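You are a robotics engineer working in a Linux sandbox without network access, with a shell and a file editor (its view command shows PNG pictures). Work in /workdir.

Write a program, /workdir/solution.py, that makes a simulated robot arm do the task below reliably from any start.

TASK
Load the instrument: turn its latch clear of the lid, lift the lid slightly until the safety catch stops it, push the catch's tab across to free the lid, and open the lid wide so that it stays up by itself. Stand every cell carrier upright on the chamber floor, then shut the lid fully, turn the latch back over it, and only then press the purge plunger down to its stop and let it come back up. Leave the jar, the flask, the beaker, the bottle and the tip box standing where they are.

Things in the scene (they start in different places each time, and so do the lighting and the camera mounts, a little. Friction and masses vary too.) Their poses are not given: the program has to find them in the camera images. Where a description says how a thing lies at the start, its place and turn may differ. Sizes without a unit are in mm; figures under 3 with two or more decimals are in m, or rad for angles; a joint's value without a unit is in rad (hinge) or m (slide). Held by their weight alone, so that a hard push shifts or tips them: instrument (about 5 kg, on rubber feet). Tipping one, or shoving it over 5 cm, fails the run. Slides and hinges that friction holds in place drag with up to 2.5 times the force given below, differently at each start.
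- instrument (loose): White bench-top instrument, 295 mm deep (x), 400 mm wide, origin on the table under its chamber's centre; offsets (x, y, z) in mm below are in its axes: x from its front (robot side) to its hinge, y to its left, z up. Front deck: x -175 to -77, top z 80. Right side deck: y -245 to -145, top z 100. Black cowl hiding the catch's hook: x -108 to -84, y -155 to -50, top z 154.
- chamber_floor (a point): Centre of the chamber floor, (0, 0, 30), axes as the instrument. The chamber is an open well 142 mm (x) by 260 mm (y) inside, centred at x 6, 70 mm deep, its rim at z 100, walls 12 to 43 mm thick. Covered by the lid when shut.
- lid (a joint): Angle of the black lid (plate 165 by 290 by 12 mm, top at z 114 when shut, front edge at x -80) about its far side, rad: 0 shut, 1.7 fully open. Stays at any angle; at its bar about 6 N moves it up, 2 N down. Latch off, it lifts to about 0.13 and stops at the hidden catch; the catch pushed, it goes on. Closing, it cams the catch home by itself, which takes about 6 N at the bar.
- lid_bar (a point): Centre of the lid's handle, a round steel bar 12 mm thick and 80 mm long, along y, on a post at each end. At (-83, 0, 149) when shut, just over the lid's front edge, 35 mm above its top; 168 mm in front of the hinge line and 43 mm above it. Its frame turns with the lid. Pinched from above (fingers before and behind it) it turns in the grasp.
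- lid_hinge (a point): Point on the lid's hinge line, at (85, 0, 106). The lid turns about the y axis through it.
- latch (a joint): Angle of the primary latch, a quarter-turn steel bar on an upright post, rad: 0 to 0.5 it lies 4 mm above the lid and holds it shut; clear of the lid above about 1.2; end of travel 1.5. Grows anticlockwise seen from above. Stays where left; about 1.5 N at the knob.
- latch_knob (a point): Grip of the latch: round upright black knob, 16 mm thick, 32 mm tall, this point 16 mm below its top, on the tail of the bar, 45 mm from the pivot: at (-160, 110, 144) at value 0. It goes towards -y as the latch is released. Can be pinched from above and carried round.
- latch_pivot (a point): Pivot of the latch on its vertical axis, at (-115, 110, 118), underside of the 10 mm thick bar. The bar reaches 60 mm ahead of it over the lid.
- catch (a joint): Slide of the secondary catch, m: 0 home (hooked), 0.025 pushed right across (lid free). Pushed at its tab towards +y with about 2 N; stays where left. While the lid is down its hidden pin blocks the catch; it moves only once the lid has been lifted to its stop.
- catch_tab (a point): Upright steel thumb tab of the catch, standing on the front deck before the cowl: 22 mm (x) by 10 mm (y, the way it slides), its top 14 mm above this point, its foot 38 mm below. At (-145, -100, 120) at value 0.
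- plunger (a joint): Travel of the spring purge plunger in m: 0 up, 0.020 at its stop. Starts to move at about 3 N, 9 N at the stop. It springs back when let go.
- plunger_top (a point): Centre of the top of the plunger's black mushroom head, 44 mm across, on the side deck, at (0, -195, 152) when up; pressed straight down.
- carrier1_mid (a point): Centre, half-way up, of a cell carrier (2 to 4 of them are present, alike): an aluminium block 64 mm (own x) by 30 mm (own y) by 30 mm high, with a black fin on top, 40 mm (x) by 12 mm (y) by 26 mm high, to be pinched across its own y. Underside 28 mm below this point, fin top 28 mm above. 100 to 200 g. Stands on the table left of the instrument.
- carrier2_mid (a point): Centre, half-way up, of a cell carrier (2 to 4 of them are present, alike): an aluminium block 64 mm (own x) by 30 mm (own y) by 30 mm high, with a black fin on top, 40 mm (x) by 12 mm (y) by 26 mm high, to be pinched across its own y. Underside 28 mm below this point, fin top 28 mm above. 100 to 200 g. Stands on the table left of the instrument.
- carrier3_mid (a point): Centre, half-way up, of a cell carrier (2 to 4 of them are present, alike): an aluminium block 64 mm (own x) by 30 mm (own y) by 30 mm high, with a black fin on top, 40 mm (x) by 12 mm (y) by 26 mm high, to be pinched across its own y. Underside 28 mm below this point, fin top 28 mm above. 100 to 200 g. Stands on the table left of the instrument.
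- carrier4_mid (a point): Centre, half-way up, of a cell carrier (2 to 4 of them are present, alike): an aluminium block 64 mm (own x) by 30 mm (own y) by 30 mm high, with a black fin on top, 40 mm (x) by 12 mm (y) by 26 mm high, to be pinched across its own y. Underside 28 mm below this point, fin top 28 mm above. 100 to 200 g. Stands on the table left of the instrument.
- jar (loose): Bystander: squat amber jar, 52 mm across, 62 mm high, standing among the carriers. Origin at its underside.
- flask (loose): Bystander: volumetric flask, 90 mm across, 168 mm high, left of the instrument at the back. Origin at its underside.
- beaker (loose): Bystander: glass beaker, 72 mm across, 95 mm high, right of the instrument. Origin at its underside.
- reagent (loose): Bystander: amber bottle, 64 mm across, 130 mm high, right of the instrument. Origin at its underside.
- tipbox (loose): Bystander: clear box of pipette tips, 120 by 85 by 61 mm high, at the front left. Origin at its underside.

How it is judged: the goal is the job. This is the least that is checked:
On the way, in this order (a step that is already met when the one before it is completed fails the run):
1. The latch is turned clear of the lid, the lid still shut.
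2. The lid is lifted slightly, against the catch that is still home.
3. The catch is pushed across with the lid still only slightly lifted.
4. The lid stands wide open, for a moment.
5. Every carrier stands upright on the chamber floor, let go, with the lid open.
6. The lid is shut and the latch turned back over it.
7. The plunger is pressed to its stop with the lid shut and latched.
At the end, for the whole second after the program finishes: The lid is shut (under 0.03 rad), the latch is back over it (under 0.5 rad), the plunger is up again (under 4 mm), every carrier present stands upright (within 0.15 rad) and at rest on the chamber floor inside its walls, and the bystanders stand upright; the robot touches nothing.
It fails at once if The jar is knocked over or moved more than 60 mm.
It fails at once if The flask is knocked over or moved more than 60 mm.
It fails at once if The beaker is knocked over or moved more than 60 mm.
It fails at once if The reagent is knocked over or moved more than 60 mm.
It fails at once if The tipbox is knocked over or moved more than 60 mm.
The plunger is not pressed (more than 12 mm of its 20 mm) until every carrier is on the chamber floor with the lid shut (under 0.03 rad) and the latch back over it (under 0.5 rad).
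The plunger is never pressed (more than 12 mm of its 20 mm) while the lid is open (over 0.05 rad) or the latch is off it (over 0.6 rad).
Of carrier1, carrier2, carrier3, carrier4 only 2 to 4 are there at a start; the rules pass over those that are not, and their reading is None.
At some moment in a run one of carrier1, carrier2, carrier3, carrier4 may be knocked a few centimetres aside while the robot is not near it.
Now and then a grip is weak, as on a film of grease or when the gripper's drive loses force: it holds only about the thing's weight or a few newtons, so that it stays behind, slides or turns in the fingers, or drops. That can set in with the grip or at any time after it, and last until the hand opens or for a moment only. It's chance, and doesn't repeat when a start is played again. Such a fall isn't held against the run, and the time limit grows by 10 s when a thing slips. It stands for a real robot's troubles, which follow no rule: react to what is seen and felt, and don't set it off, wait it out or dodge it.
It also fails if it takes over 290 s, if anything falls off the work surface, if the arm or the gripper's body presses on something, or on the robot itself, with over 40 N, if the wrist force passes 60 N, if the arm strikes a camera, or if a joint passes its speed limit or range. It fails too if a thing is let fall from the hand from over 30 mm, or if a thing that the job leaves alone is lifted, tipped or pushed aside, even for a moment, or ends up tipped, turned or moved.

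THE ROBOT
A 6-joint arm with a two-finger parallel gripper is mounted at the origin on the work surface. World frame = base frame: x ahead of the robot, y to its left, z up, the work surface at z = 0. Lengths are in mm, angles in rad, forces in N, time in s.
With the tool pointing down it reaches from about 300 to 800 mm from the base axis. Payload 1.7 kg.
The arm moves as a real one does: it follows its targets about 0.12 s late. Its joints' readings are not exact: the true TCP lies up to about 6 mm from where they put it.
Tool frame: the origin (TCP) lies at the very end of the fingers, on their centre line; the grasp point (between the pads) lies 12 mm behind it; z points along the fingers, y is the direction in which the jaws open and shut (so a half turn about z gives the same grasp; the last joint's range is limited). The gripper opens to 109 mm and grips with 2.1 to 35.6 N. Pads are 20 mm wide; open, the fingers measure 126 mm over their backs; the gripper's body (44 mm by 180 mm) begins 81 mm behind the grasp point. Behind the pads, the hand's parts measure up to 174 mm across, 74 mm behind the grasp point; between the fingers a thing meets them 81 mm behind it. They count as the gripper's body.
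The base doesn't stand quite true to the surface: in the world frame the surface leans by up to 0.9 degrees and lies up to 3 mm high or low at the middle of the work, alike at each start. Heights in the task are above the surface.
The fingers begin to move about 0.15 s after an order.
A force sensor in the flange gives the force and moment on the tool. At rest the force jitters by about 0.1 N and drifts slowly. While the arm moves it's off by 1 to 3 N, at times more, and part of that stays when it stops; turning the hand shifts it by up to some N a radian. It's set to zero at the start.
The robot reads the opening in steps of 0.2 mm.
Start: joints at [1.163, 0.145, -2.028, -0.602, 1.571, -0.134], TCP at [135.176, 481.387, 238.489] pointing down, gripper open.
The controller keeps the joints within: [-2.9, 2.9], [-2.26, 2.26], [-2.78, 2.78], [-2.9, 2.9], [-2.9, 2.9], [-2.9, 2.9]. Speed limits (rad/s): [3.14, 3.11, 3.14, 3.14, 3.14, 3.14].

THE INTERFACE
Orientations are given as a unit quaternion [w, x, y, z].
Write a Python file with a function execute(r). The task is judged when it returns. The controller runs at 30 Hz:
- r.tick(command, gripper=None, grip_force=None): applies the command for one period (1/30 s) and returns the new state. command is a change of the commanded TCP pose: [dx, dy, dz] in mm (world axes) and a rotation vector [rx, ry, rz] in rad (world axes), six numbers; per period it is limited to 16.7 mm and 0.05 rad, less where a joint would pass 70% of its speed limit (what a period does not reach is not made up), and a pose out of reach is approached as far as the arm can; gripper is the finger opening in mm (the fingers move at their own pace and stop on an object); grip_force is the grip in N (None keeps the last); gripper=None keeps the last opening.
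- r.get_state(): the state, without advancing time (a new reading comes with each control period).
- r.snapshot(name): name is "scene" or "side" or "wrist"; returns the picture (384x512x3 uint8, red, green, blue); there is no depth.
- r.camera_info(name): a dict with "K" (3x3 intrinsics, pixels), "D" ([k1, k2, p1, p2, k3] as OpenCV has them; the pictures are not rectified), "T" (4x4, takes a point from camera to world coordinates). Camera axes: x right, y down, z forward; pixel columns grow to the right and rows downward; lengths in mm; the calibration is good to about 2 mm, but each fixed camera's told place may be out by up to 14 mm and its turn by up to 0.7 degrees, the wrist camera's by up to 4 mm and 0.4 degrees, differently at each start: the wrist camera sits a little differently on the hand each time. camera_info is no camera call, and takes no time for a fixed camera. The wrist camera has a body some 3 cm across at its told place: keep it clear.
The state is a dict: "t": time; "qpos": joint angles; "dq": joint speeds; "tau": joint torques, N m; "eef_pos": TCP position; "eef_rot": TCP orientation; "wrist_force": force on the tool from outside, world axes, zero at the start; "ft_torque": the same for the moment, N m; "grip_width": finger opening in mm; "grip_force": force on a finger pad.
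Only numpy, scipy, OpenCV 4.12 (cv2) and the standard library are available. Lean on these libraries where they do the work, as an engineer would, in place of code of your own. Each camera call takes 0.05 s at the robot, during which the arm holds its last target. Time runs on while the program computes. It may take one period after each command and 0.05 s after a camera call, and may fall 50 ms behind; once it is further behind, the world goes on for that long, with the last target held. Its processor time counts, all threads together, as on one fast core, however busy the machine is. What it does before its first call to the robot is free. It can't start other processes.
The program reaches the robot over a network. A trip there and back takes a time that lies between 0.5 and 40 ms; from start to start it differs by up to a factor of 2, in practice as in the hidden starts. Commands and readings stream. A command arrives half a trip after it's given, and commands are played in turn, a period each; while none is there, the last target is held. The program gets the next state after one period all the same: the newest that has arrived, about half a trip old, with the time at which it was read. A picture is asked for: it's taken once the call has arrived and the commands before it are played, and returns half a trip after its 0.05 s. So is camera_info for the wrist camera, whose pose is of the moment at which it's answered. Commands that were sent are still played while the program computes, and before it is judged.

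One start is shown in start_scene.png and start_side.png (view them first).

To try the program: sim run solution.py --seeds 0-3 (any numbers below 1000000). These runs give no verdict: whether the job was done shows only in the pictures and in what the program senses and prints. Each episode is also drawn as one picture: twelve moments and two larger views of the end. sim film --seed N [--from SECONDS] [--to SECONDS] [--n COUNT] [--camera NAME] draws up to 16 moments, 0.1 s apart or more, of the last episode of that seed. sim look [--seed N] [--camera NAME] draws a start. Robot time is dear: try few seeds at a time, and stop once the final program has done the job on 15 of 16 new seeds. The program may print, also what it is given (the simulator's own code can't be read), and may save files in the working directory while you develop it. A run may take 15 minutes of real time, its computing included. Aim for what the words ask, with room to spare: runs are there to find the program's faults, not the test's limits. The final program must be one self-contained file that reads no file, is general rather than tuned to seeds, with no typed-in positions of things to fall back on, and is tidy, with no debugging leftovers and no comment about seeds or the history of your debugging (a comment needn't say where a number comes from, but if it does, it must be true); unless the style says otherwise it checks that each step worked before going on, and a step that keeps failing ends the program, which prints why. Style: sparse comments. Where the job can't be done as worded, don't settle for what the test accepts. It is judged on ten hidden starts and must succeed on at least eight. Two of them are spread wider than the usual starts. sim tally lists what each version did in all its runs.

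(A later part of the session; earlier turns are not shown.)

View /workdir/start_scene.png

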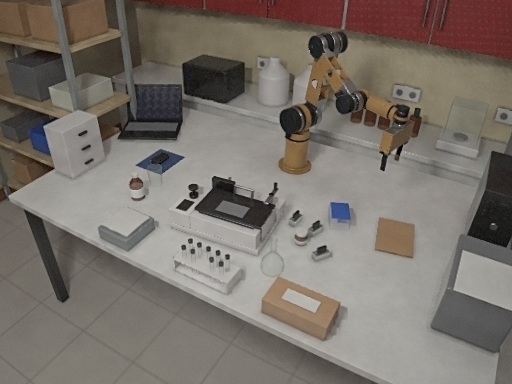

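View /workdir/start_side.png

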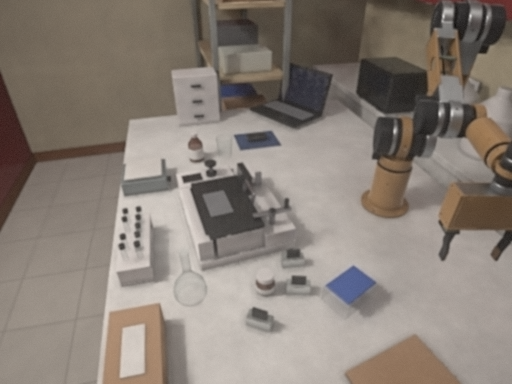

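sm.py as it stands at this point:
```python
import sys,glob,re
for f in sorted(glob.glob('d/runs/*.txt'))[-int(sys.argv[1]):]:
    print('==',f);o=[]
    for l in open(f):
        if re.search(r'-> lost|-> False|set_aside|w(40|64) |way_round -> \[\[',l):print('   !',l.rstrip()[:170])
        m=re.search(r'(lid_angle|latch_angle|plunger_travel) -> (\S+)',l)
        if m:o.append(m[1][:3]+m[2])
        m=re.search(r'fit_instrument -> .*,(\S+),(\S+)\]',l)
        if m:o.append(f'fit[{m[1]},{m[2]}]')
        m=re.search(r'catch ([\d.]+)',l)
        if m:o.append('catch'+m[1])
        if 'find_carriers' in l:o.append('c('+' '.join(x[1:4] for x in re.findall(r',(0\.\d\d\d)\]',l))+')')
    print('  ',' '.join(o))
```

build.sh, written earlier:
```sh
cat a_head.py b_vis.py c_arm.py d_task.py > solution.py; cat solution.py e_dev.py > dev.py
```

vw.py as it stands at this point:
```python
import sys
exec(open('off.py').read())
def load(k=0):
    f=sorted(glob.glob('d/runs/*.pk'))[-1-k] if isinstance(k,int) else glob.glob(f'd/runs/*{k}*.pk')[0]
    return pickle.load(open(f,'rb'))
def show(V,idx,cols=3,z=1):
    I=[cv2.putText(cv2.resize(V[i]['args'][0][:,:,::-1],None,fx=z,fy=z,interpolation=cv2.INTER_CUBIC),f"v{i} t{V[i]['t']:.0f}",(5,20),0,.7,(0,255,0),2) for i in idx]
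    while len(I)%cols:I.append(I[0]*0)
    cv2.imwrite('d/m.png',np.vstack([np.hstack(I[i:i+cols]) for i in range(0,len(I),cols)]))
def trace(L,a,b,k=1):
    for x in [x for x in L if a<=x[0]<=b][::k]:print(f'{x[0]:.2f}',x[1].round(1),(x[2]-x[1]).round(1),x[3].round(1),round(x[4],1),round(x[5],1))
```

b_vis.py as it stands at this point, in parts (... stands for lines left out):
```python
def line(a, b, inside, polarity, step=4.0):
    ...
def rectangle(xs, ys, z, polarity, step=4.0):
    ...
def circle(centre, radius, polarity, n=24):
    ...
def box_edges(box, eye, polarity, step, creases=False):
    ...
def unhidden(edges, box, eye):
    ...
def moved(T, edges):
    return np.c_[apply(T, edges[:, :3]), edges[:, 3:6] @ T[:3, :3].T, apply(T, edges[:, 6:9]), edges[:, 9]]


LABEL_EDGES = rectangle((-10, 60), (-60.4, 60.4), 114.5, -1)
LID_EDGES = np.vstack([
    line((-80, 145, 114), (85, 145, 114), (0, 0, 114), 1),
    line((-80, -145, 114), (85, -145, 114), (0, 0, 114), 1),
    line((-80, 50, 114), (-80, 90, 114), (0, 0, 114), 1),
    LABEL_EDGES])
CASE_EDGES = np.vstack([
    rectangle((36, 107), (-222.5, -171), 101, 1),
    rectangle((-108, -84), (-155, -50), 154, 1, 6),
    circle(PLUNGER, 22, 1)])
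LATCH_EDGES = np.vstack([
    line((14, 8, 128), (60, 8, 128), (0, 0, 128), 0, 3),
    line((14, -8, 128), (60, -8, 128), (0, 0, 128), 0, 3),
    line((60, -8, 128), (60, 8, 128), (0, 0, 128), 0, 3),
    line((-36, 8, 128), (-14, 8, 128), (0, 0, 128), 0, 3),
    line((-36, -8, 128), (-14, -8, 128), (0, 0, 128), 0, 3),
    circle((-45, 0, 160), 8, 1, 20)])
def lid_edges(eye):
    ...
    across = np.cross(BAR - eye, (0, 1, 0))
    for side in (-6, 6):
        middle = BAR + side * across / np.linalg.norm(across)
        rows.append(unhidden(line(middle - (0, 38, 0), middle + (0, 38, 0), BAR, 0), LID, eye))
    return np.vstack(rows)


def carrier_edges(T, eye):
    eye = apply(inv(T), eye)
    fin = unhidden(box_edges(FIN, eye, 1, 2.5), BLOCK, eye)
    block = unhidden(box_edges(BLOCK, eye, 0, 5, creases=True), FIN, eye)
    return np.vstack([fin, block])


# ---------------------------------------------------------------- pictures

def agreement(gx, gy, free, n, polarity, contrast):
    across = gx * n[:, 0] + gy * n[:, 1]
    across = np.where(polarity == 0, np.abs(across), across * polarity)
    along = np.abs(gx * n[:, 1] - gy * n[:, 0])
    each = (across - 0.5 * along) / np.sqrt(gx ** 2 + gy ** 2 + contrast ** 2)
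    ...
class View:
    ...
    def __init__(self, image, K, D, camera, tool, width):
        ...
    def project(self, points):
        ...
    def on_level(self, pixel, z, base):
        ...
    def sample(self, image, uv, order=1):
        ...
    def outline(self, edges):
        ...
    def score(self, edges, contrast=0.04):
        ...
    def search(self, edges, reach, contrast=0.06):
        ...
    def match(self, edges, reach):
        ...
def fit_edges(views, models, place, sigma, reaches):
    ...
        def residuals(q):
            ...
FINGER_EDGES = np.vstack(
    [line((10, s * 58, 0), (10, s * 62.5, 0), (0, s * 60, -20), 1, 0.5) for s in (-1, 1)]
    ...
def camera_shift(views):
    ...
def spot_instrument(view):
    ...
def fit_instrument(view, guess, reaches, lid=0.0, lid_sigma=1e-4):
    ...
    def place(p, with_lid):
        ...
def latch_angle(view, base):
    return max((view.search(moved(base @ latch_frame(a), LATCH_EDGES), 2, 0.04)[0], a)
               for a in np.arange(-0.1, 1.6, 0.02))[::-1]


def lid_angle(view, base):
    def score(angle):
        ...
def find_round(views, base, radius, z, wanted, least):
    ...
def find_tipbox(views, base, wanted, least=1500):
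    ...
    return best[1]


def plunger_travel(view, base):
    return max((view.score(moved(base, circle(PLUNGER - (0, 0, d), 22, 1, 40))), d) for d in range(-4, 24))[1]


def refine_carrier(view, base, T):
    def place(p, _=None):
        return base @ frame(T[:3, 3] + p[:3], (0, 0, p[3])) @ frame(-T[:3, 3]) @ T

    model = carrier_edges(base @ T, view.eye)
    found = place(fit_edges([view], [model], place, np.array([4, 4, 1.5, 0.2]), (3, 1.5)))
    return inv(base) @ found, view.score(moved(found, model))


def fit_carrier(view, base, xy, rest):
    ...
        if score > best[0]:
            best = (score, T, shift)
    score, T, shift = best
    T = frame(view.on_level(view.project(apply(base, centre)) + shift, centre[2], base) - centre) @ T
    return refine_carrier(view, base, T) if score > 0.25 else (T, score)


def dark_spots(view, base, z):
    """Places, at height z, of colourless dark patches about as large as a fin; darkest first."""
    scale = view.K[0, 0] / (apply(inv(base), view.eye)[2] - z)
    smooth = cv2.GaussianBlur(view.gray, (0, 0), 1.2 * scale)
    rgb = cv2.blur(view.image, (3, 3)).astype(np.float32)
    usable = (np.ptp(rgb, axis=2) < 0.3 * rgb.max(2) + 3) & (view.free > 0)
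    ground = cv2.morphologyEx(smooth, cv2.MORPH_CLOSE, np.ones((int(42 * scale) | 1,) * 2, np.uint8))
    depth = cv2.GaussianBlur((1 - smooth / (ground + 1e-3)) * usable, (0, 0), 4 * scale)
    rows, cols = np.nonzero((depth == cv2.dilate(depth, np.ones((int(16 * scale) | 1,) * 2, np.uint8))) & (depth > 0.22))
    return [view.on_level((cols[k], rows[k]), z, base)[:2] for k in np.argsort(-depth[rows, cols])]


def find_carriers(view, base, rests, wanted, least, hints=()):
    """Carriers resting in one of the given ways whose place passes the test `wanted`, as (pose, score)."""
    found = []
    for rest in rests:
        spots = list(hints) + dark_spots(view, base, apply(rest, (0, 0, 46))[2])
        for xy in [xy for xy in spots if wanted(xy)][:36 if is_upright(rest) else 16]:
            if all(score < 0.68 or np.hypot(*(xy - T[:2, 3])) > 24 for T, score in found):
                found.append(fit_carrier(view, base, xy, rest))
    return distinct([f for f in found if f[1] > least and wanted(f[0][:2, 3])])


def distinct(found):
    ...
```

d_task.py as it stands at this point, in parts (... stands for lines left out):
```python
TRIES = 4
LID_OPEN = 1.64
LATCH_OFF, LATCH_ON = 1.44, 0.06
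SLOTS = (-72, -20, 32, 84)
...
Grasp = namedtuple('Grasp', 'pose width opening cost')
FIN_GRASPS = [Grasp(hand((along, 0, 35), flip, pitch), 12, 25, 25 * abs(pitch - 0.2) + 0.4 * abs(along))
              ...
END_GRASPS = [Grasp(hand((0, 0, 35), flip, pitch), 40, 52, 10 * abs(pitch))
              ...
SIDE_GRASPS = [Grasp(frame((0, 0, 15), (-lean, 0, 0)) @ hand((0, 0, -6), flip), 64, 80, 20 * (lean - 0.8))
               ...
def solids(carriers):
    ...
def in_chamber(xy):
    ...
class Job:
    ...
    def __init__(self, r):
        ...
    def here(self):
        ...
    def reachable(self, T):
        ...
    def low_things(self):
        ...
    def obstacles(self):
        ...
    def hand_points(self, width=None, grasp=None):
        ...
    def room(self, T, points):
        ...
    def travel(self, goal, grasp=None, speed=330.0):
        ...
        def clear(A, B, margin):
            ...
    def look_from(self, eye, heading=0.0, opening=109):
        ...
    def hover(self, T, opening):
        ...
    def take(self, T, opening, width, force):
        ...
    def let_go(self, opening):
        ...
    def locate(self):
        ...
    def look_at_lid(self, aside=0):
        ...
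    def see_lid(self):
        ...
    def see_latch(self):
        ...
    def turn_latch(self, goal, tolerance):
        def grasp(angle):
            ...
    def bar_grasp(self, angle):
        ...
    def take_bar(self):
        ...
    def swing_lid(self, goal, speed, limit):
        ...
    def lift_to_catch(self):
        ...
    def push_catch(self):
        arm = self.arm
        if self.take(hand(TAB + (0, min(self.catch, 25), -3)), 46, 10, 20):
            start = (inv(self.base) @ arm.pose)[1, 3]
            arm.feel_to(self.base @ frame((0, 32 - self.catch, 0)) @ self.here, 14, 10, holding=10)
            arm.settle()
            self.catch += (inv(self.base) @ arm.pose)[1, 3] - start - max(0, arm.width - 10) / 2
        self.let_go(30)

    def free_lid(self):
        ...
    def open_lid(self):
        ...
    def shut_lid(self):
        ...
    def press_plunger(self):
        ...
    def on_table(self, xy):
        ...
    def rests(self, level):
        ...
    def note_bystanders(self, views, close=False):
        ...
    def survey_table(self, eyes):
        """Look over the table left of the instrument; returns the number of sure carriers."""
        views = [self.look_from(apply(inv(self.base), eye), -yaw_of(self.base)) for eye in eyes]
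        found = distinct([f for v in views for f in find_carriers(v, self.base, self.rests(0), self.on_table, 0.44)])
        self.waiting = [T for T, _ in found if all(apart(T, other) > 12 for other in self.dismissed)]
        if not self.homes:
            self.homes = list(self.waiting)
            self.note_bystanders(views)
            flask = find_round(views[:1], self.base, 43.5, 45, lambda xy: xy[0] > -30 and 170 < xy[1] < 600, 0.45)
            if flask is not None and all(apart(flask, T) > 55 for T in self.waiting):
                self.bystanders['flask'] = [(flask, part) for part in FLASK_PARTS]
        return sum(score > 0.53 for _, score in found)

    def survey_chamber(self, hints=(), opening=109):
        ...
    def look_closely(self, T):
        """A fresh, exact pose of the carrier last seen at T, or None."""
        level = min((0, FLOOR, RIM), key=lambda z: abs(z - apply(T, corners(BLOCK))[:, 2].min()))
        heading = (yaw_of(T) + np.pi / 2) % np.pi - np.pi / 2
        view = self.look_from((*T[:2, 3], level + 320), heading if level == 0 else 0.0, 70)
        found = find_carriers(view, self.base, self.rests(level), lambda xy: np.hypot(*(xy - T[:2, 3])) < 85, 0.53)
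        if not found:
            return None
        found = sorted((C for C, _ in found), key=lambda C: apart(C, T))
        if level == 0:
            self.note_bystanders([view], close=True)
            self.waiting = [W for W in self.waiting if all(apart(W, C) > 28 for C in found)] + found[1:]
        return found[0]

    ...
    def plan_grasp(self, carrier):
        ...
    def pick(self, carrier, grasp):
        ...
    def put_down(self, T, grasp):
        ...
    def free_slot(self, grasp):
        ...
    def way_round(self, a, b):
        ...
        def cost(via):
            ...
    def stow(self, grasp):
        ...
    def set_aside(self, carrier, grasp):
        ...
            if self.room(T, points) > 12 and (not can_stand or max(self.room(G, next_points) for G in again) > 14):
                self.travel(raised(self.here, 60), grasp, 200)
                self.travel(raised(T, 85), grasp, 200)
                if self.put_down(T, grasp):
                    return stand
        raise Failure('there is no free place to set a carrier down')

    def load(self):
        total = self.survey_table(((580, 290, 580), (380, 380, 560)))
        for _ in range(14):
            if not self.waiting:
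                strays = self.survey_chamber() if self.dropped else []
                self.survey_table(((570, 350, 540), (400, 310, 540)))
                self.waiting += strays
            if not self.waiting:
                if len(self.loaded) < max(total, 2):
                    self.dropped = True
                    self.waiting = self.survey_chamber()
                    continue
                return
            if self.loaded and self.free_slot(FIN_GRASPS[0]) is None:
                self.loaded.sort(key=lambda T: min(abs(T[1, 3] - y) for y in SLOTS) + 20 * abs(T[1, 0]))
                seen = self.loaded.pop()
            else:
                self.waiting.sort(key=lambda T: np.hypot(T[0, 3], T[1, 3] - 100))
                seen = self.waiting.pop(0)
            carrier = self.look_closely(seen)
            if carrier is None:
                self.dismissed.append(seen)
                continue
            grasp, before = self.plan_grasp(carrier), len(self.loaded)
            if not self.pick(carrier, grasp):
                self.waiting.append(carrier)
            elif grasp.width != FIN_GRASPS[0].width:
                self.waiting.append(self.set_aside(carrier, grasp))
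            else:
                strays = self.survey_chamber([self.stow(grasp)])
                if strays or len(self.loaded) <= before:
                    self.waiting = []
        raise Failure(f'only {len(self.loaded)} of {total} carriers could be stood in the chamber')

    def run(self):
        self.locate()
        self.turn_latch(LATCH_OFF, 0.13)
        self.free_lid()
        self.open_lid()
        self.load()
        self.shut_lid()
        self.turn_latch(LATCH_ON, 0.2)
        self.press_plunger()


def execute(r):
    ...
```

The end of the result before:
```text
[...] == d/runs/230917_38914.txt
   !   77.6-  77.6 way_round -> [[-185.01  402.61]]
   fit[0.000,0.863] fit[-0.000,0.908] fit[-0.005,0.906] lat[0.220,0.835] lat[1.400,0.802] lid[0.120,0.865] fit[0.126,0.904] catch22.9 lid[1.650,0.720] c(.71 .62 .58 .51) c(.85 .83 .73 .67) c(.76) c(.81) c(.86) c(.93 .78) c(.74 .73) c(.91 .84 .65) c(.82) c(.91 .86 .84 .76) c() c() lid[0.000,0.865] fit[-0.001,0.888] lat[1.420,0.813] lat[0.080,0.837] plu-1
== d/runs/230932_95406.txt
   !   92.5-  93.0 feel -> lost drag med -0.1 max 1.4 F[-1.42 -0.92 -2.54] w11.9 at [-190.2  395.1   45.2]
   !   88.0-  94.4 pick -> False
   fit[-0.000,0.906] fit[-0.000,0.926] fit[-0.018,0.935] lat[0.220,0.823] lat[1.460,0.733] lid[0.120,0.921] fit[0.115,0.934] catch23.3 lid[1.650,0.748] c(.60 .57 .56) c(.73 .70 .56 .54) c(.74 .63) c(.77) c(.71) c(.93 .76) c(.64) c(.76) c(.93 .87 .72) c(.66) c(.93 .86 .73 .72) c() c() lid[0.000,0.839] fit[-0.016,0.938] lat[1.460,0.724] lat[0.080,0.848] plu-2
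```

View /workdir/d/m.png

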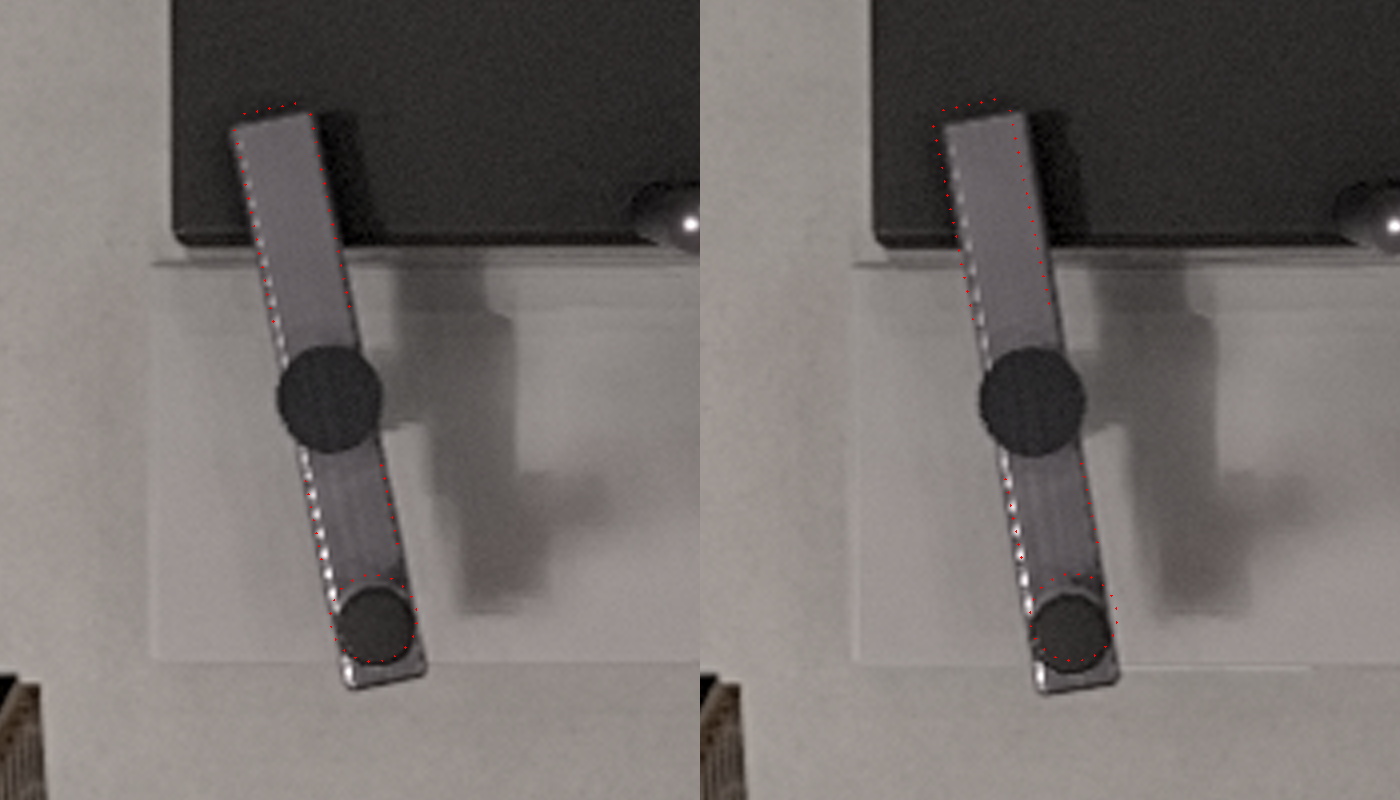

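```bash
cd /workdir; grep find_carriers d/runs/*22512.txt; python3 -c "
exec(open('vw.py').read())
L,V=load('22512');show(V,[8,9,10,14,15,16],2,2)"
```

View /workdir/d/m.png

```text
  51.6-  51.6 find_carriers -> [[T[-295.   524.9   -0.4]y0.54,0.745],[T[ 20.1 398.3  -0.1]y0.44,0.456]] v9
  51.6-  51.6 find_carriers -> [[T[-296.3  524.1   -0.3]y0.52,0.639]] v9
  54.7-  54.7 find_carriers -> [[T[ 20.9 398.7  -0.6]y0.56,0.742]] v10
  71.3-  71.3 find_carriers -> [[T[-12.4 -71.6  28.7]y0.01,0.815]] v11
  74.9-  74.9 find_carriers -> [[T[-295.7  523.2   -1. ]y0.53,0.811]] v12
  90.3-  90.3 find_carriers -> [[T[-13.1 -19.5  29.1]y-0.03,0.916],[T[-12.5 -71.6  29. ]y0.01,0.814]] v13
  95.0-  95.0 find_carriers -> [] v15
  95.0-  95.0 find_carriers -> [[T[-414.4  406.3   -0.1]y0.18,0.475]] v15
  97.2-  97.2 find_carriers -> [] v16
 100.9- 100.9 find_carriers -> [] v18
 100.9- 100.9 find_carriers -> [[T[-415.   406.4   -0.2]y0.19,0.487]] v18
```

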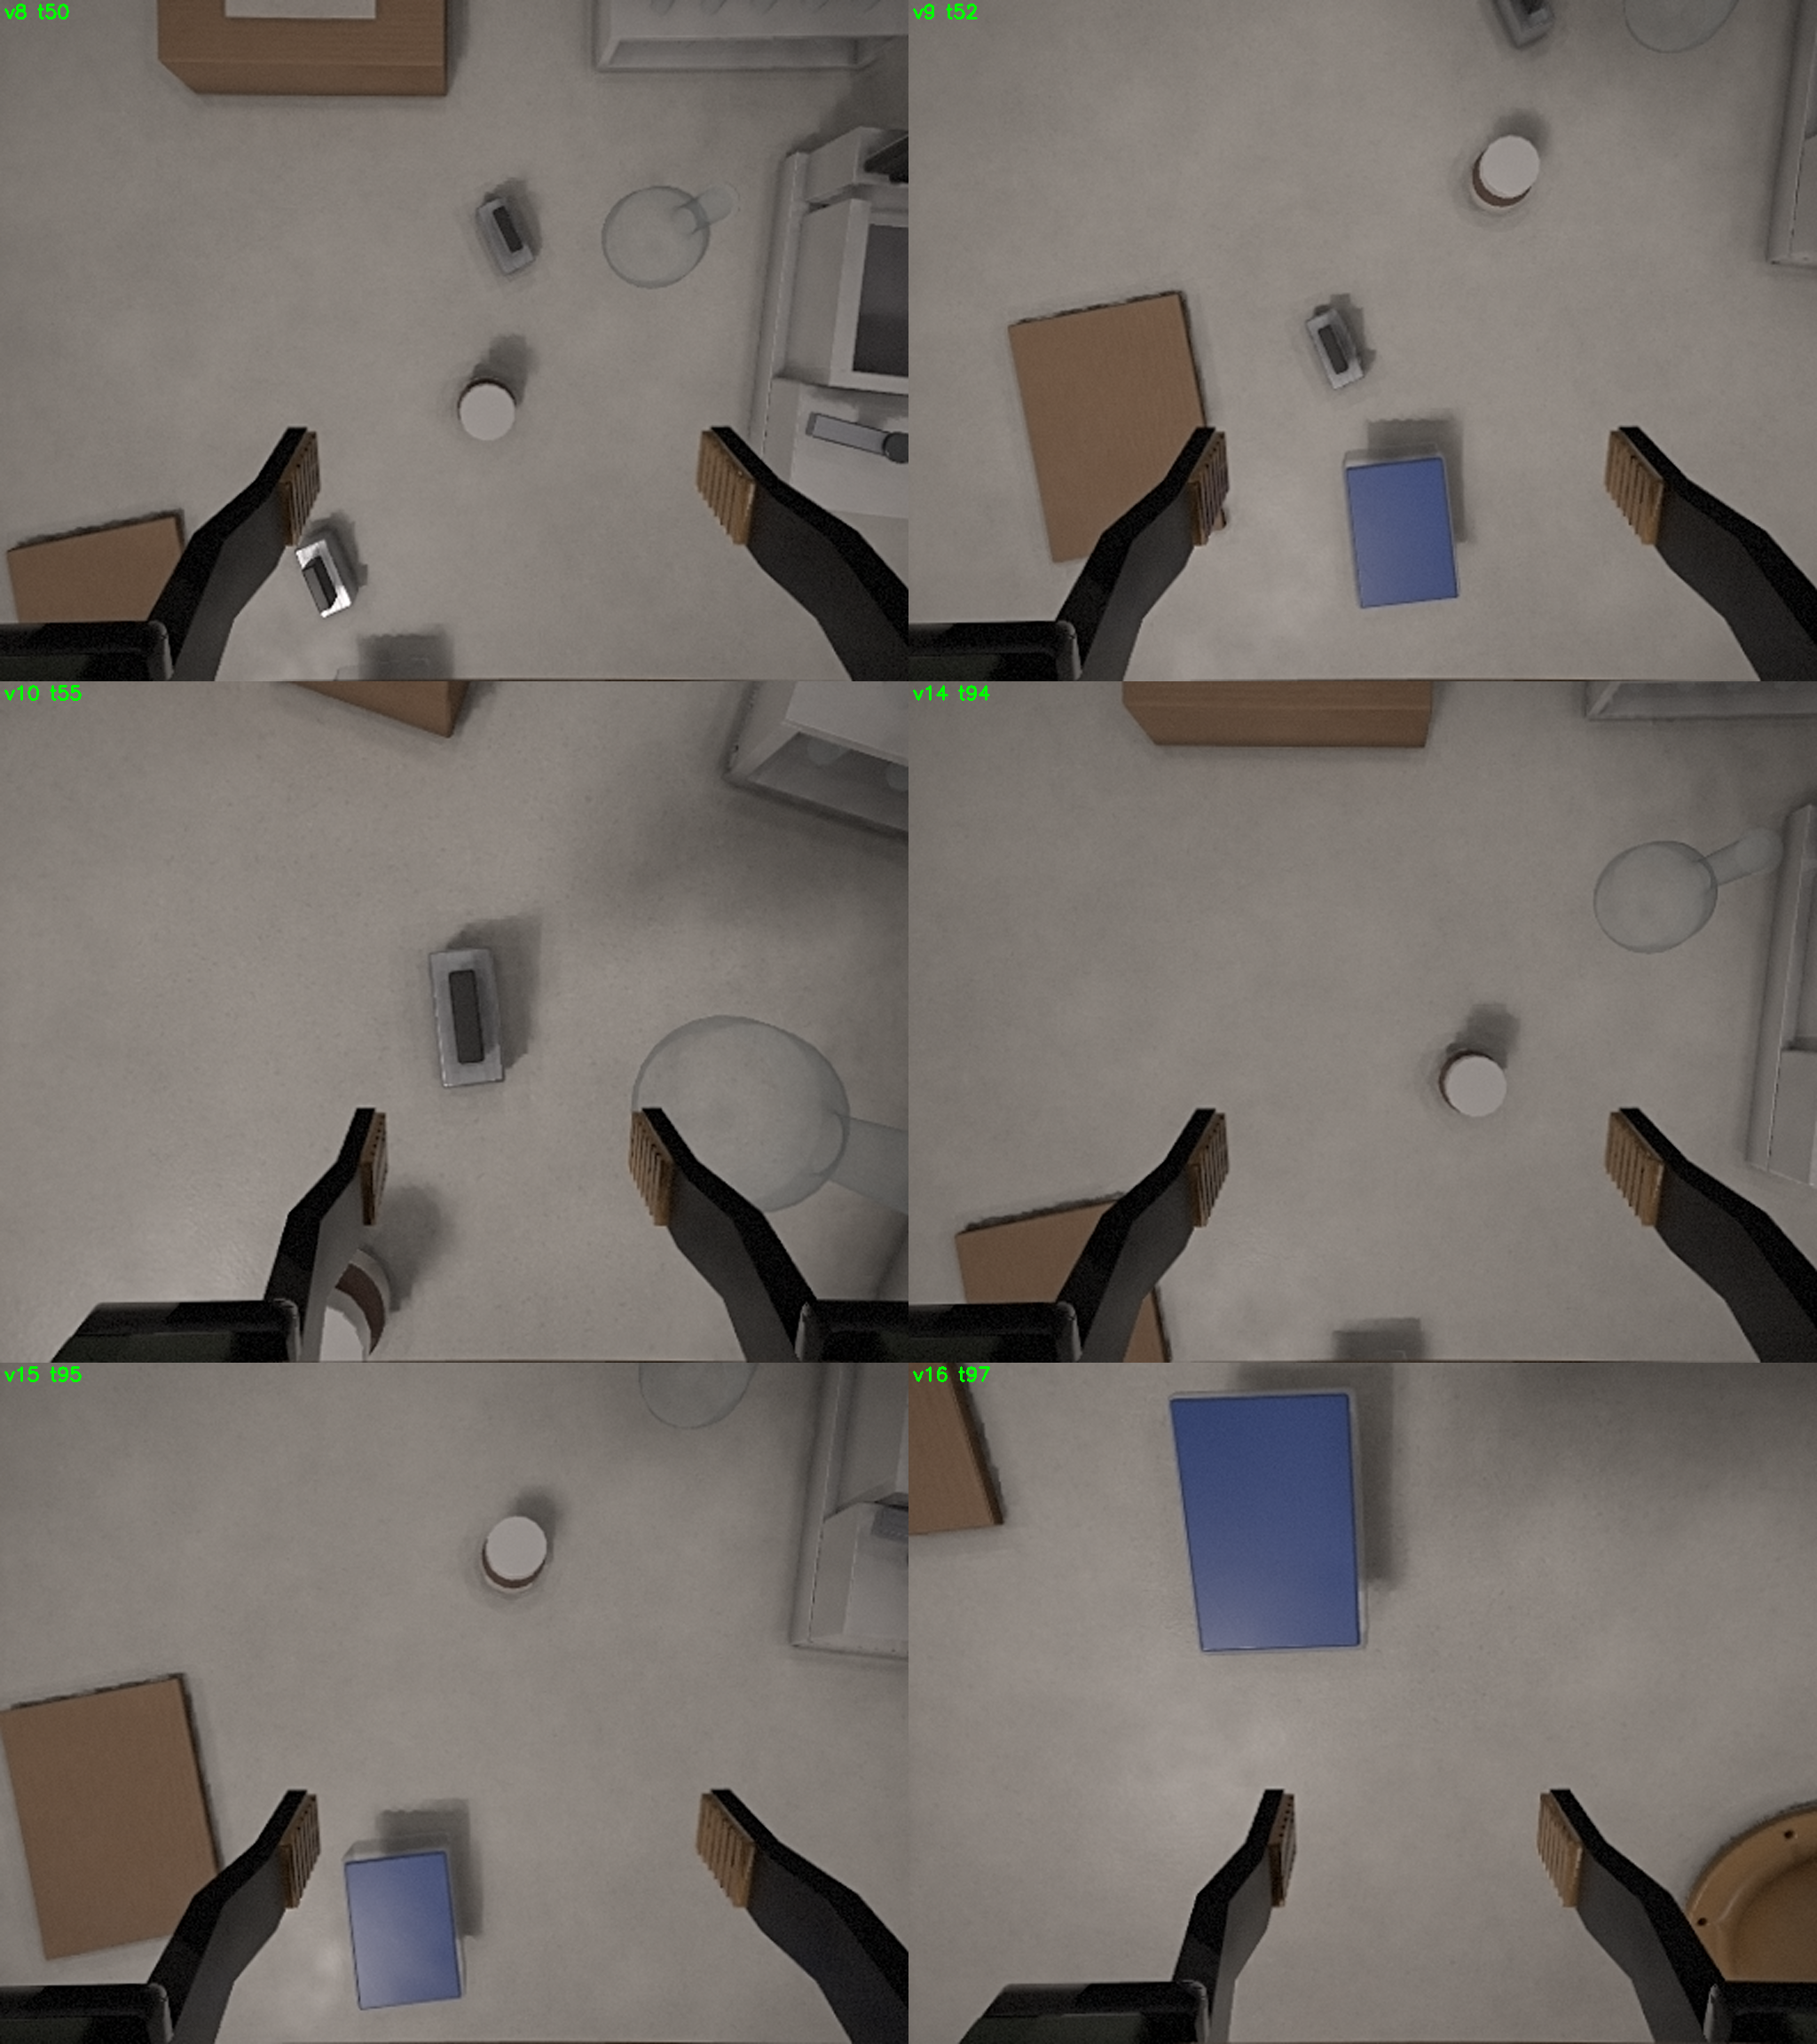

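```bash
cd /workdir; cat > t6.py <<'E'
exec(open('vw.py').read())
import re
rows=[];seen=set()
for f in sorted(glob.glob('d/runs/*.pk'))[::-1]:
    key=f.split('_')[-1]
    if key in seen:continue
    seen.add(key)
    L,V=pickle.load(open(f,'rb'));txt=open(f[:-2]+'txt').read()
    truth=np.array([[float(a),float(b)] for a,b,s in re.findall(r'T\[\s*(\S+)\s+(\S+)\s+\S+\s*\]y\S+?,(0\.\d+)\]',txt) if float(s)>.68 and float(b)>170 and float(a)<300])
    for i,w in enumerate(V):
        v=View(*w['args']);B=w['base']
        if i<8 or v.eye[2]<520 or v.eye[1]<200:continue
        wanted=lambda xy: xy[1]>165 and 250<np.hypot(*apply(B,(*xy,0))[:2])<850
        for T,s in find_carriers(v,B,[UPRIGHT],wanted,.28):
            e=moved(B@T,carrier_edges(B@T,v.eye));fin=e[e[:,9]==1];blk=e[e[:,9]==0]
            pos=np.hypot(*(truth-T[:2,3]).T).min()<9
            uv=v.project(apply(B@T,corners(((-16,16),(-3,3),(56,56)))));g=v.sample(v.gray,uv)
            rows.append((pos,s,v.score(fin),v.score(blk),v.score(fin,.02),v.score(blk,.02),g.mean(),g.std(),int(key[:-3]),i))
R=np.array(rows,float)
for p in (1,0):
    Q=R[R[:,0]==p];print(p,len(Q));print(Q[np.argsort(Q[:,1]*(1 if p else -1))][:14,1:])
    for name,x in (('all',Q[:,1]),('fin',Q[:,2]),('.7',.7*Q[:,2]+.3*Q[:,3]),('.7low',.7*Q[:,4]+.3*Q[:,5])):print(name,np.sort(x)[:6] if p else np.sort(x)[::-1][:6])
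E
python3 t6.py
```

```text
1 56
[[    0.45      0.496     0.415     0.481     0.496     0.481     0.027
  77306.        8.   ]
 [    0.456     0.584     0.359     0.66      0.484     0.327     0.047
  22512.        8.   ]
 [    0.513     0.607     0.441     0.646     0.536     0.342     0.021
  38914.        8.   ]
 [    0.518     0.548     0.482     0.615     0.552     0.322     0.093
  61565.        8.   ]
 [    0.518     0.434     0.592     0.438     0.696     0.512     0.092
  77306.        9.   ]
 [    0.526     0.57      0.491     0.595     0.556     0.276     0.011
  23209.        9.   ]
 [    0.531     0.567     0.502     0.564     0.621     0.328     0.027
   6068.        9.   ]
 [    0.541     0.538     0.544     0.608     0.655     0.42      0.153
   6068.        8.   ]
 [    0.559     0.633     0.476     0.714     0.577     0.458     0.04
  77306.        8.   ]
 [    0.561     0.608     0.52      0.629     0.589     0.308     0.021
  23209.        8.   ]
 [    0.562     0.62      0.519     0.728     0.601     0.468     0.099
  86877.        9.   ]
 [    0.563     0.643     0.504     0.696     0.604     0.298     0.015
  61565.        9.   ]
 [    0.563     0.725     0.44      0.803     0.548     0.37      0.037
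  95406.        9.   ]
 [    0.563     0.597     0.537     0.63      0.623     0.272     0.02
  26585.       16.   ]]
all [0.45  0.456 0.513 0.518 0.518 0.526]
fin [0.434 0.496 0.538 0.548 0.567 0.57 ]
.7 [0.472 0.481 0.517 0.528 0.54  0.547]
.7low [0.485 0.515 0.581 0.583 0.596 0.607]
0 54
[[    0.549     0.657     0.467     0.757     0.605     0.473     0.18
  95406.        9.   ]
 [    0.533     0.523     0.497     0.546     0.617     0.235     0.235
  61565.        9.   ]
 [    0.487     0.468     0.506     0.643     0.609     0.56      0.026
  22512.       18.   ]
 [    0.475     0.452     0.497     0.627     0.596     0.562     0.024
  22512.       15.   ]
 [    0.43      0.524     0.357     0.593     0.421     0.499     0.052
  22512.        8.   ]
 [    0.402     0.407     0.325     0.443     0.393     0.        0.
  38914.       18.   ]
 [    0.393     0.33      0.439     0.439     0.565     0.495     0.025
  23209.       15.   ]
 [    0.383     0.464     0.321     0.561     0.415     0.563     0.06
  38914.        9.   ]
 [    0.375     0.453     0.312     0.49      0.42      0.643     0.166
  23209.        8.   ]
 [    0.373     0.373     0.373     0.507     0.448     0.562     0.025
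  22512.       15.   ]
 [    0.371     0.497     0.275     0.587     0.4       0.674     0.082
  86877.        9.   ]
 [    0.368     0.337     0.392     0.468     0.477     0.568     0.025
  22512.       18.   ]
 [    0.366     0.531     0.137     0.6       0.208     0.588     0.058
  26585.       22.   ]
 [    0.358     0.452     0.286     0.536     0.409     0.685     0.088
  86877.       15.   ]]
all [0.549 0.533 0.487 0.475 0.43  0.402]
fin [0.657 0.586 0.541 0.531 0.524 0.523]
.7 [0.6   0.515 0.479 0.474 0.466 0.45 ]
.7low [0.711 0.633 0.618 0.567 0.541 0.541]
```

```bash
cd /workdir; cat > t7.py <<'E'
exec(open('vw.py').read())
from scipy.optimize import minimize
out=[]
for key,i in (('77306',8),('22512',8),('38914',8),('61565',8),('77306',9),('23209',9),('6068',8),('95406',9)):
    L,V=pickle.load(open(sorted(glob.glob(f'd/runs/*_{key}.pk'))[-1],'rb'));v=View(*V[i]['args']);B=V[i]['base']
    wanted=lambda xy: xy[1]>165 and 250<np.hypot(*apply(B,(*xy,0))[:2])<850
    for T,s in find_carriers(v,B,[UPRIGHT],wanted,.42):
        if s>.56:continue
        m=carrier_edges(B@T,v.eye);pl=lambda p:B@frame(T[:3,3]+p[:3],(0,0,p[3]/20))@frame(-T[:3,3])@T
        t=time.time();r=minimize(lambda p:-v.score(moved(pl(p),m)),np.zeros(4),method='Nelder-Mead',options=dict(initial_simplex=np.vstack([np.zeros(4),np.eye(4)*2]),xatol=.2,fatol=.005))
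        print(key,i,round(s,2),-r.fun,r.x,time.time()-t)
        u=(v.project((B@T)[:3,3]+(0,0,40))*6).astype(int)
        out.append(np.vstack([np.pad(draw(v,[moved(P,m)],6),((200,200),(200,200),(0,0)))[u[1]:u[1]+400,u[0]+50:u[0]+350] for P in (B@T,pl(r.x))]))
cv2.imwrite('d/m.png',np.clip(np.hstack(out[:7])*1.5,0,255).astype(np.uint8))
E
python3 t7.py
```

View /workdir/d/m.png

```text
77306 8 0.56 0.5862759935395976 [0.923 0.102 9.737 0.074] 0.053802490234375
77306 8 0.45 0.48094749769247563 [0.965 0.24  0.04  0.029] 0.013694286346435547
22512 8 0.46 0.4747922806452065 [-1.111 -1.013  1.829  0.867] 0.020270824432373047
22512 8 0.43 0.43519958926365276 [ 0.155 -1.135  1.588  0.161] 0.0233154296875
38914 8 0.51 0.60052225963715 [ 0.805  1.589 -0.356 -0.011] 0.020038604736328125
61565 8 0.52 0.5342303951832622 [0.055 0.389 0.309 0.597] 0.012586832046508789
77306 9 0.52 0.5447459104223785 [-1.533  3.39  19.797 -0.149] 0.06645011901855469
23209 9 0.53 0.5951914338586552 [-1.149 -2.615  1.629 -0.154] 0.026541471481323242
6068 8 0.54 0.5992343025516021 [-0.315  1.094  1.003  1.765] 0.04242277145385742
95406 9 0.55 0.5710923187913198 [-0.054 -0.968  0.109  0.211] 0.031781673431396484
```

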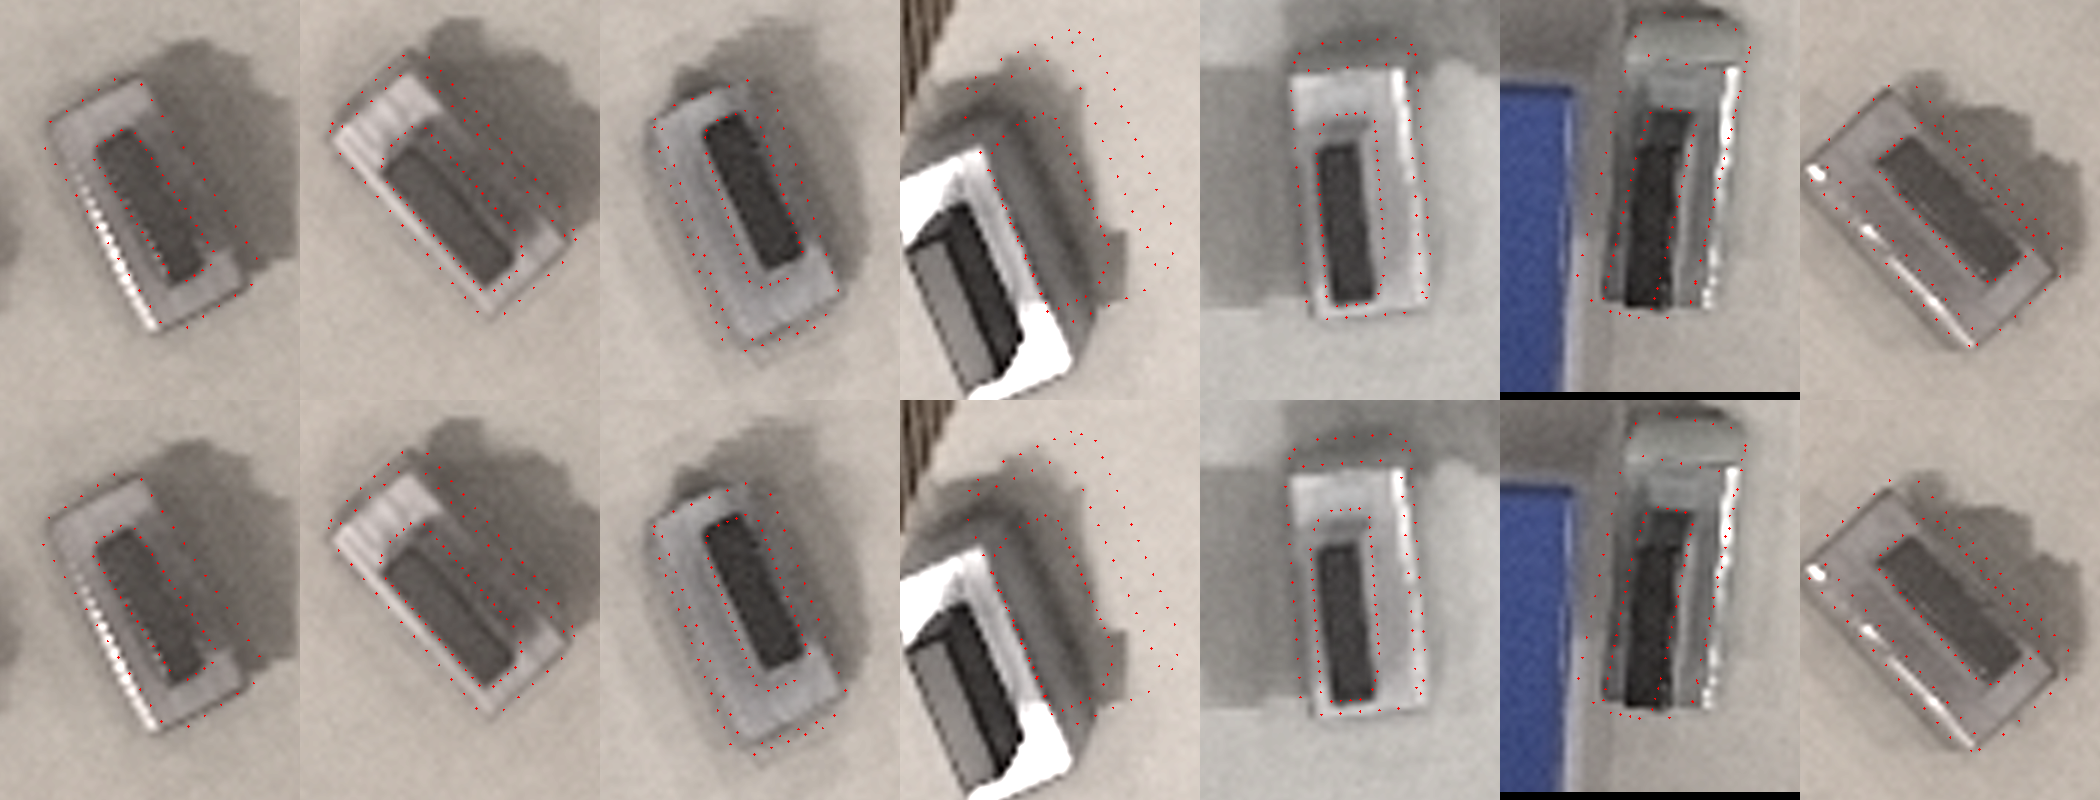

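```bash
cd /workdir; python3 - <<'E'
s=open('b_vis.py').read()
a=s.index("def carrier_edges");b=s.index("# ---------------------------------------------------------------- pictures")
s=s[:a]+'''def carrier_edges(T, eye, glossy=False):
    """Of a glossy fin only the top looks dark."""
    eye = apply(inv(T), eye)
    fin = FIN_TOP_EDGES if glossy else unhidden(box_edges(FIN, eye, 1, 2.5), BLOCK, eye)
    return np.vstack([fin, unhidden(box_edges(BLOCK, eye, 0, 6, creases=True), FIN, eye)])


'''+s[b:]
s=s.replace("LATCH_EDGES = np","FIN_TOP_EDGES = rectangle(FIN[0], FIN[1], FIN[2][1], 1, 2.2)\nLATCH_EDGES = np")
a=s.index("def refine_carrier");b=s.index("def dark_spots")
s=s[:a]+'''def fit_carrier(view, base, xy, rest, glossy):
    """Best pose, in `base`, of a carrier that rests like `rest` with its fin near xy, and its score."""
    fin = apply(rest, (0, 0, 46))
    centre = np.r_[xy, fin[2]]
    reach = int(10 * view.K[0, 0] / np.linalg.norm(apply(base, centre) - view.eye)) + 2
    best = (-np.inf, None, None)
    for yaw in np.arange(0, np.pi if is_upright(rest) else 2 * np.pi, np.pi / 20):
        T = frame(centre, (0, 0, yaw)) @ frame(-fin) @ rest
        score, shift = view.search(moved(base @ T, carrier_edges(base @ T, view.eye, glossy)), reach)
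        if score > best[0]:
            best = (score, T, shift)
    score, T, shift = best
    T = frame(view.on_level(view.project(apply(base, centre)) + shift, centre[2], base) - centre) @ T
    if score < 0.25:
        return T, score

    def place(p, _=None):
        return base @ frame(T[:3, 3] + p[:3], (0, 0, p[3])) @ frame(-T[:3, 3]) @ T

    model = carrier_edges(base @ T, view.eye, glossy)
    found = place(fit_edges([view], [model], place, np.array([4, 4, 1.5, 0.2]), (3, 1.5)))
    return inv(base) @ found, view.score(moved(found, model))


'''+s[b:]
s=s.replace("""                found.append(fit_carrier(view, base, xy, rest))
""","""                found += [fit_carrier(view, base, xy, rest, glossy) for glossy in {False, bool(is_upright(rest))}]
""")
s=s.replace("LATCH_EDGES), 2, 0.04","LATCH_EDGES), 4, 0.04")
open('b_vis.py','w').write(s)
s=open('d_task.py').read()
s=s.replace("""            arm.feel_to(self.base @ frame((0, 32 - self.catch, 0)) @ self.here, 14, 10, holding=10)
            arm.settle()
            self.catch += (inv(self.base) @ arm.pose)[1, 3] - start - max(0, arm.width - 10) / 2
""","""            # A loose hold, so that the arm does not draw the tab back as it relaxes.
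            arm.set_opening(17)
            stopped = arm.feel_to(self.base @ frame((0, 36 - self.catch, 0)) @ self.here, 14, 10) == 'stopped'
            end = (inv(self.base) @ (arm.contact if stopped else arm.pose))[1, 3]
            self.catch += end - start - (arm.width - 10) / 2
""")
open('d_task.py','w').write(s)
E
sh build.sh; sed -i 's/^        for T,s in find_carriers(v,B,\[UPRIGHT\],wanted,.28):/        t=time.time();F=find_carriers(v,B,[UPRIGHT],wanted,.28);TT.append(time.time()-t)\n        for T,s in F:/; s/^rows=\[\]/TT=[];rows=[]/' t6.py; echo "print(np.mean(TT),max(TT))" >> t6.py; python3 t6.py | grep -v "^ *\[\|^  "; python3 t6.py | tail -34 | head -16
```

```text
1 56
all [0.57  0.574 0.582 0.59  0.592 0.597]
fin [0.256 0.326 0.452 0.484 0.503 0.515]
.7 [0.329 0.418 0.441 0.465 0.476 0.481]
.7low [0.381 0.434 0.44  0.484 0.492 0.559]
0 103
all [0.655 0.586 0.482 0.471 0.454 0.446]
fin [0.55  0.531 0.518 0.516 0.504 0.494]
.7 [0.477 0.474 0.464 0.441 0.44  0.427]
.7low [0.629 0.615 0.572 0.539 0.527 0.522]
1.0182112812995912 1.7594518661499023
0 103
[[    0.655     0.406     0.423     0.357     0.571     0.276     0.016
  95406.        9.   ]
 [    0.586     0.425     0.477     0.418     0.59      0.155     0.155
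  61565.        9.   ]
 [    0.482     0.468     0.499     0.643     0.596     0.56      0.025
  22512.       18.   ]
 [    0.471     0.45      0.495     0.625     0.592     0.562     0.023
  22512.       15.   ]
 [    0.454     0.531     0.342     0.598     0.402     0.501     0.054
  22512.        8.   ]
 [    0.446     0.4       0.003     0.418     0.011     0.51      0.148
  77306.       18.   ]
 [    0.445     0.401     0.029     0.399     0.055     0.531     0.153
  77306.        8.   ]
 [    0.433     0.4       0.194     0.444     0.321     0.584     0.085
```

```bash
cd /workdir; python3 - <<'E'
s=open('d_task.py').read()
s=s.replace("self.on_table, 0.44)","self.on_table, 0.49)").replace("score > 0.53 for","score > 0.56 for").replace("< 85, 0.53)","< 85, 0.56)")
a=s.index("    def load(self)");b=s.index("    def run(self)")
s=s[:a]+'''    def next_carrier(self):
        """The nearest one waiting, unless one in the chamber has to make room first."""
        if self.loaded and self.free_slot(FIN_GRASPS[0]) is None:
            self.loaded.sort(key=lambda T: min(abs(T[1, 3] - y) for y in SLOTS) + 20 * abs(T[1, 0]))
            return self.loaded.pop()
        self.waiting.sort(key=lambda T: np.hypot(T[0, 3], T[1, 3] - 100))
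        return self.waiting.pop(0)

    def find_more(self, count):
        """Search afresh; for fallen carriers too if fewer than `count` are accounted for."""
        for eyes in (((570, 350, 520), (400, 310, 520)), ((590, 250, 500), (420, 420, 520))):
            strays = self.survey_chamber() if self.dropped else []
            self.survey_table(eyes)
            self.waiting += strays
            if self.waiting or len(self.loaded) >= count:
                break
            self.dropped = True

    def load(self):
        counted, owed = self.survey_table(((580, 290, 570), (380, 380, 550))), 2
        for _ in range(16):
            if not self.waiting:
                self.find_more(max(counted, owed))
            if not self.waiting:
                break
            seen = self.next_carrier()
            carrier = self.look_closely(seen)
            if carrier is None:
                self.dismissed.append(seen)
                continue
            grasp, before = self.plan_grasp(carrier), len(self.loaded)
            if not self.pick(carrier, grasp):
                self.waiting.append(carrier)
            elif grasp.width != FIN_GRASPS[0].width:
                self.waiting.append(self.set_aside(carrier, grasp))
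            elif self.survey_chamber([self.stow(grasp)]) or len(self.loaded) <= before:
                owed = max(owed, min(4, before + 1 + len(self.waiting)))
                self.waiting = []
        if self.waiting or len(self.loaded) < owed:
            raise Failure(f'only {len(self.loaded)} carriers could be stood in the chamber')

'''+s[b:]
open('d_task.py','w').write(s)
E
cat > f_drop.py <<'E'
_st=Arm.step; _stow=Job.stow; ON=[False]
def stow(self,g):
    ON[0]=True
    try:return _stow(self,g)
    finally:ON[0]=False
Job.stow=stow
def step(self,T,*a):
    y=(inv(J[0].base)@self.pose)[1,3] if ON[0] else 1e9
    if DROPS and y<DROPS[0]:
        EV.append(f'{_now():.1f} FORCED DROP -> lost at y={y:.0f}');DROPS.pop(0);ON[0]=False
        for i in range(5):_st(self,T,30,25)
        return _st(self,T,0,35)
    _st(self,T,*a)
Arm.step=step
E
sh build.sh; mkd(){ (cat dev.py; echo "DROPS=$1"; cat f_drop.py) > $2; }; mkd "[300,150]" drop1.py; mkd "[126,160]" drop2.py
sim run drop1.py --seeds 4 & sim run drop2.py --seeds 5; wait; python3 sm.py 2
```

```text
seed 5: ran (131.45 s, 20.49 s of it while the program computed)
  peaks (forces smoothed over 0.04 s; joint_speed as a share of its limit): {'wrist_N': 20.11, 'joint_speed': 0.52}
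  printed:
    Stopped: only 0 carriers could be stood in the chamber
    d/runs/231443_23209 t 128.6
seed 5 drawn, picture: /workdir/pics/film_22_5.png
1 run
seed 4: ran (289.57 s, 14.12 s of it while the program computed)
  peaks (forces smoothed over 0.04 s; joint_speed as a share of its limit): {'wrist_N': 57.99, 'joint_speed': 0.45}
  printed:
    Stopped: only 0 carriers could be stood in the chamber
    d/runs/231650_86877 t 288.1
seed 4 drawn, picture: /workdir/pics/film_21_4.png
1 run
== d/runs/231443_23209.txt
   !   60.1-  60.4 feel -> lost drag med -1.1 max -0.7 F[-1.12  0.29 -0.82] w11.9 at [-245.8  262.1   35.7]
   !   55.5-  61.6 pick -> False
   !   68.6-  68.6 way_round -> [[-228.57  238.62]]
   ! 72.5 FORCED DROP -> lost at y=120
   !   92.8-  92.8 way_round -> [[ 12.98 283.1 ]]
   ! 95.9 FORCED DROP -> lost at y=156
   fit[-0.000,0.898] fit[-0.000,0.929] fit[-0.007,0.931] lat[0.200,0.693] lat[1.480,0.767] lid[0.120,0.887] fit[0.119,0.929] catch23.4 lid[1.620,0.747] c(.72 .62) c(.69 .65) c(.80) c(.77) c() c() c() c() c(.70 .49) c(.60) c(.81) c() c() c() c() c(.49) c() c() c() c() c() c() c() c() c() c()
== d/runs/231650_86877.txt
   ! 62.3 FORCED DROP -> lost at y=298
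   !   76.7-  76.7 plan_grasp -> G w64 cost15.4 [ 0. -6. 15.]
   !   83.7-  89.2 set_aside -> T[-188.1  264.2   15. ]y0.17
   !   91.7-  91.7 plan_grasp -> G w64 cost8.0 [ 0.   -5.59 12.83]
   !   98.6- 103.6 set_aside -> T[-188.1  264.2   15. ]y0.17
   !  106.0- 106.0 plan_grasp -> G w64 cost8.0 [ 0.   -5.59 12.83]
   !  112.8- 117.8 set_aside -> T[-188.1  264.2   15. ]y0.16
   !  120.1- 120.1 plan_grasp -> G w64 cost8.0 [ 0.   -5.59 12.83]
   !  126.9- 131.9 set_aside -> T[-188.1  264.2   15. ]y0.16
   !  134.2- 134.2 plan_grasp -> G w64 cost8.0 [ 0.   -5.59 12.83]
   !  140.9- 145.9 set_aside -> T[-188.1  264.2   15. ]y0.17
   !  148.3- 148.3 plan_grasp -> G w64 cost8.0 [ 0.   -5.59 12.83]
   !  155.1- 160.1 set_aside -> T[-188.1  264.2   15. ]y0.17
   !  162.4- 162.4 plan_grasp -> G w64 cost8.0 [ 0.   -5.59 12.83]
   !  169.2- 174.2 set_aside -> T[-188.1  264.2   15. ]y0.17
   !  176.5- 176.5 plan_grasp -> G w64 cost8.0 [ 0.   -5.59 12.83]
   !  183.3- 188.4 set_aside -> T[-188.1  264.2   15. ]y0.16
   !  190.7- 190.7 plan_grasp -> G w64 cost8.0 [ 0.   -5.59 12.83]
   !  197.6- 202.5 set_aside -> T[-188.1  264.2   15. ]y0.16
   !  204.9- 204.9 plan_grasp -> G w64 cost8.0 [ 0.   -5.59 12.83]
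   !  211.7- 216.7 set_aside -> T[-188.1  264.2   15. ]y0.16
   !  219.2- 219.2 plan_grasp -> G w64 cost8.0 [ 0.   -5.59 12.83]
   !  226.0- 231.4 set_aside -> T[-188.1  264.2   15. ]y0.16
   !  233.8- 233.8 plan_grasp -> G w64 cost8.0 [ 0.   -5.59 12.83]
   !  240.6- 245.7 set_aside -> T[-188.1  264.2   15. ]y0.16
   !  248.0- 248.0 plan_grasp -> G w64 cost8.0 [ 0.   -5.59 12.83]
   !  254.9- 259.9 set_aside -> T[-188.1  264.2   15. ]y0.16
   !  262.3- 262.3 plan_grasp -> G w64 cost8.0 [ 0.   -5.59 12.83]
   !  269.2- 274.1 set_aside -> T[-188.1  264.2   15. ]y0.16
   !  276.5- 276.5 plan_grasp -> G w64 cost8.0 [ 0.   -5.59 12.83]
   !  283.2- 288.1 set_aside -> T[-188.1  264.2   15. ]y0.16
   fit[-0.000,0.911] fit[-0.000,0.932] fit[-0.010,0.935] lat[0.100,0.804] lat[1.440,0.691] lid[0.120,0.875] fit[0.117,0.923] catch24.1 lid[1.650,0.723] c(.76 .69) c(.71 .58) c(.82) c() c() c() c() c(.77) c(.69 .64) c(.79) c(.82) c(.80) c(.85) c(.82) c(.83) c(.85) c(.83) c(.81) c(.81) c(.82) c(.82) c(.84) c(.84) c(.83)
```

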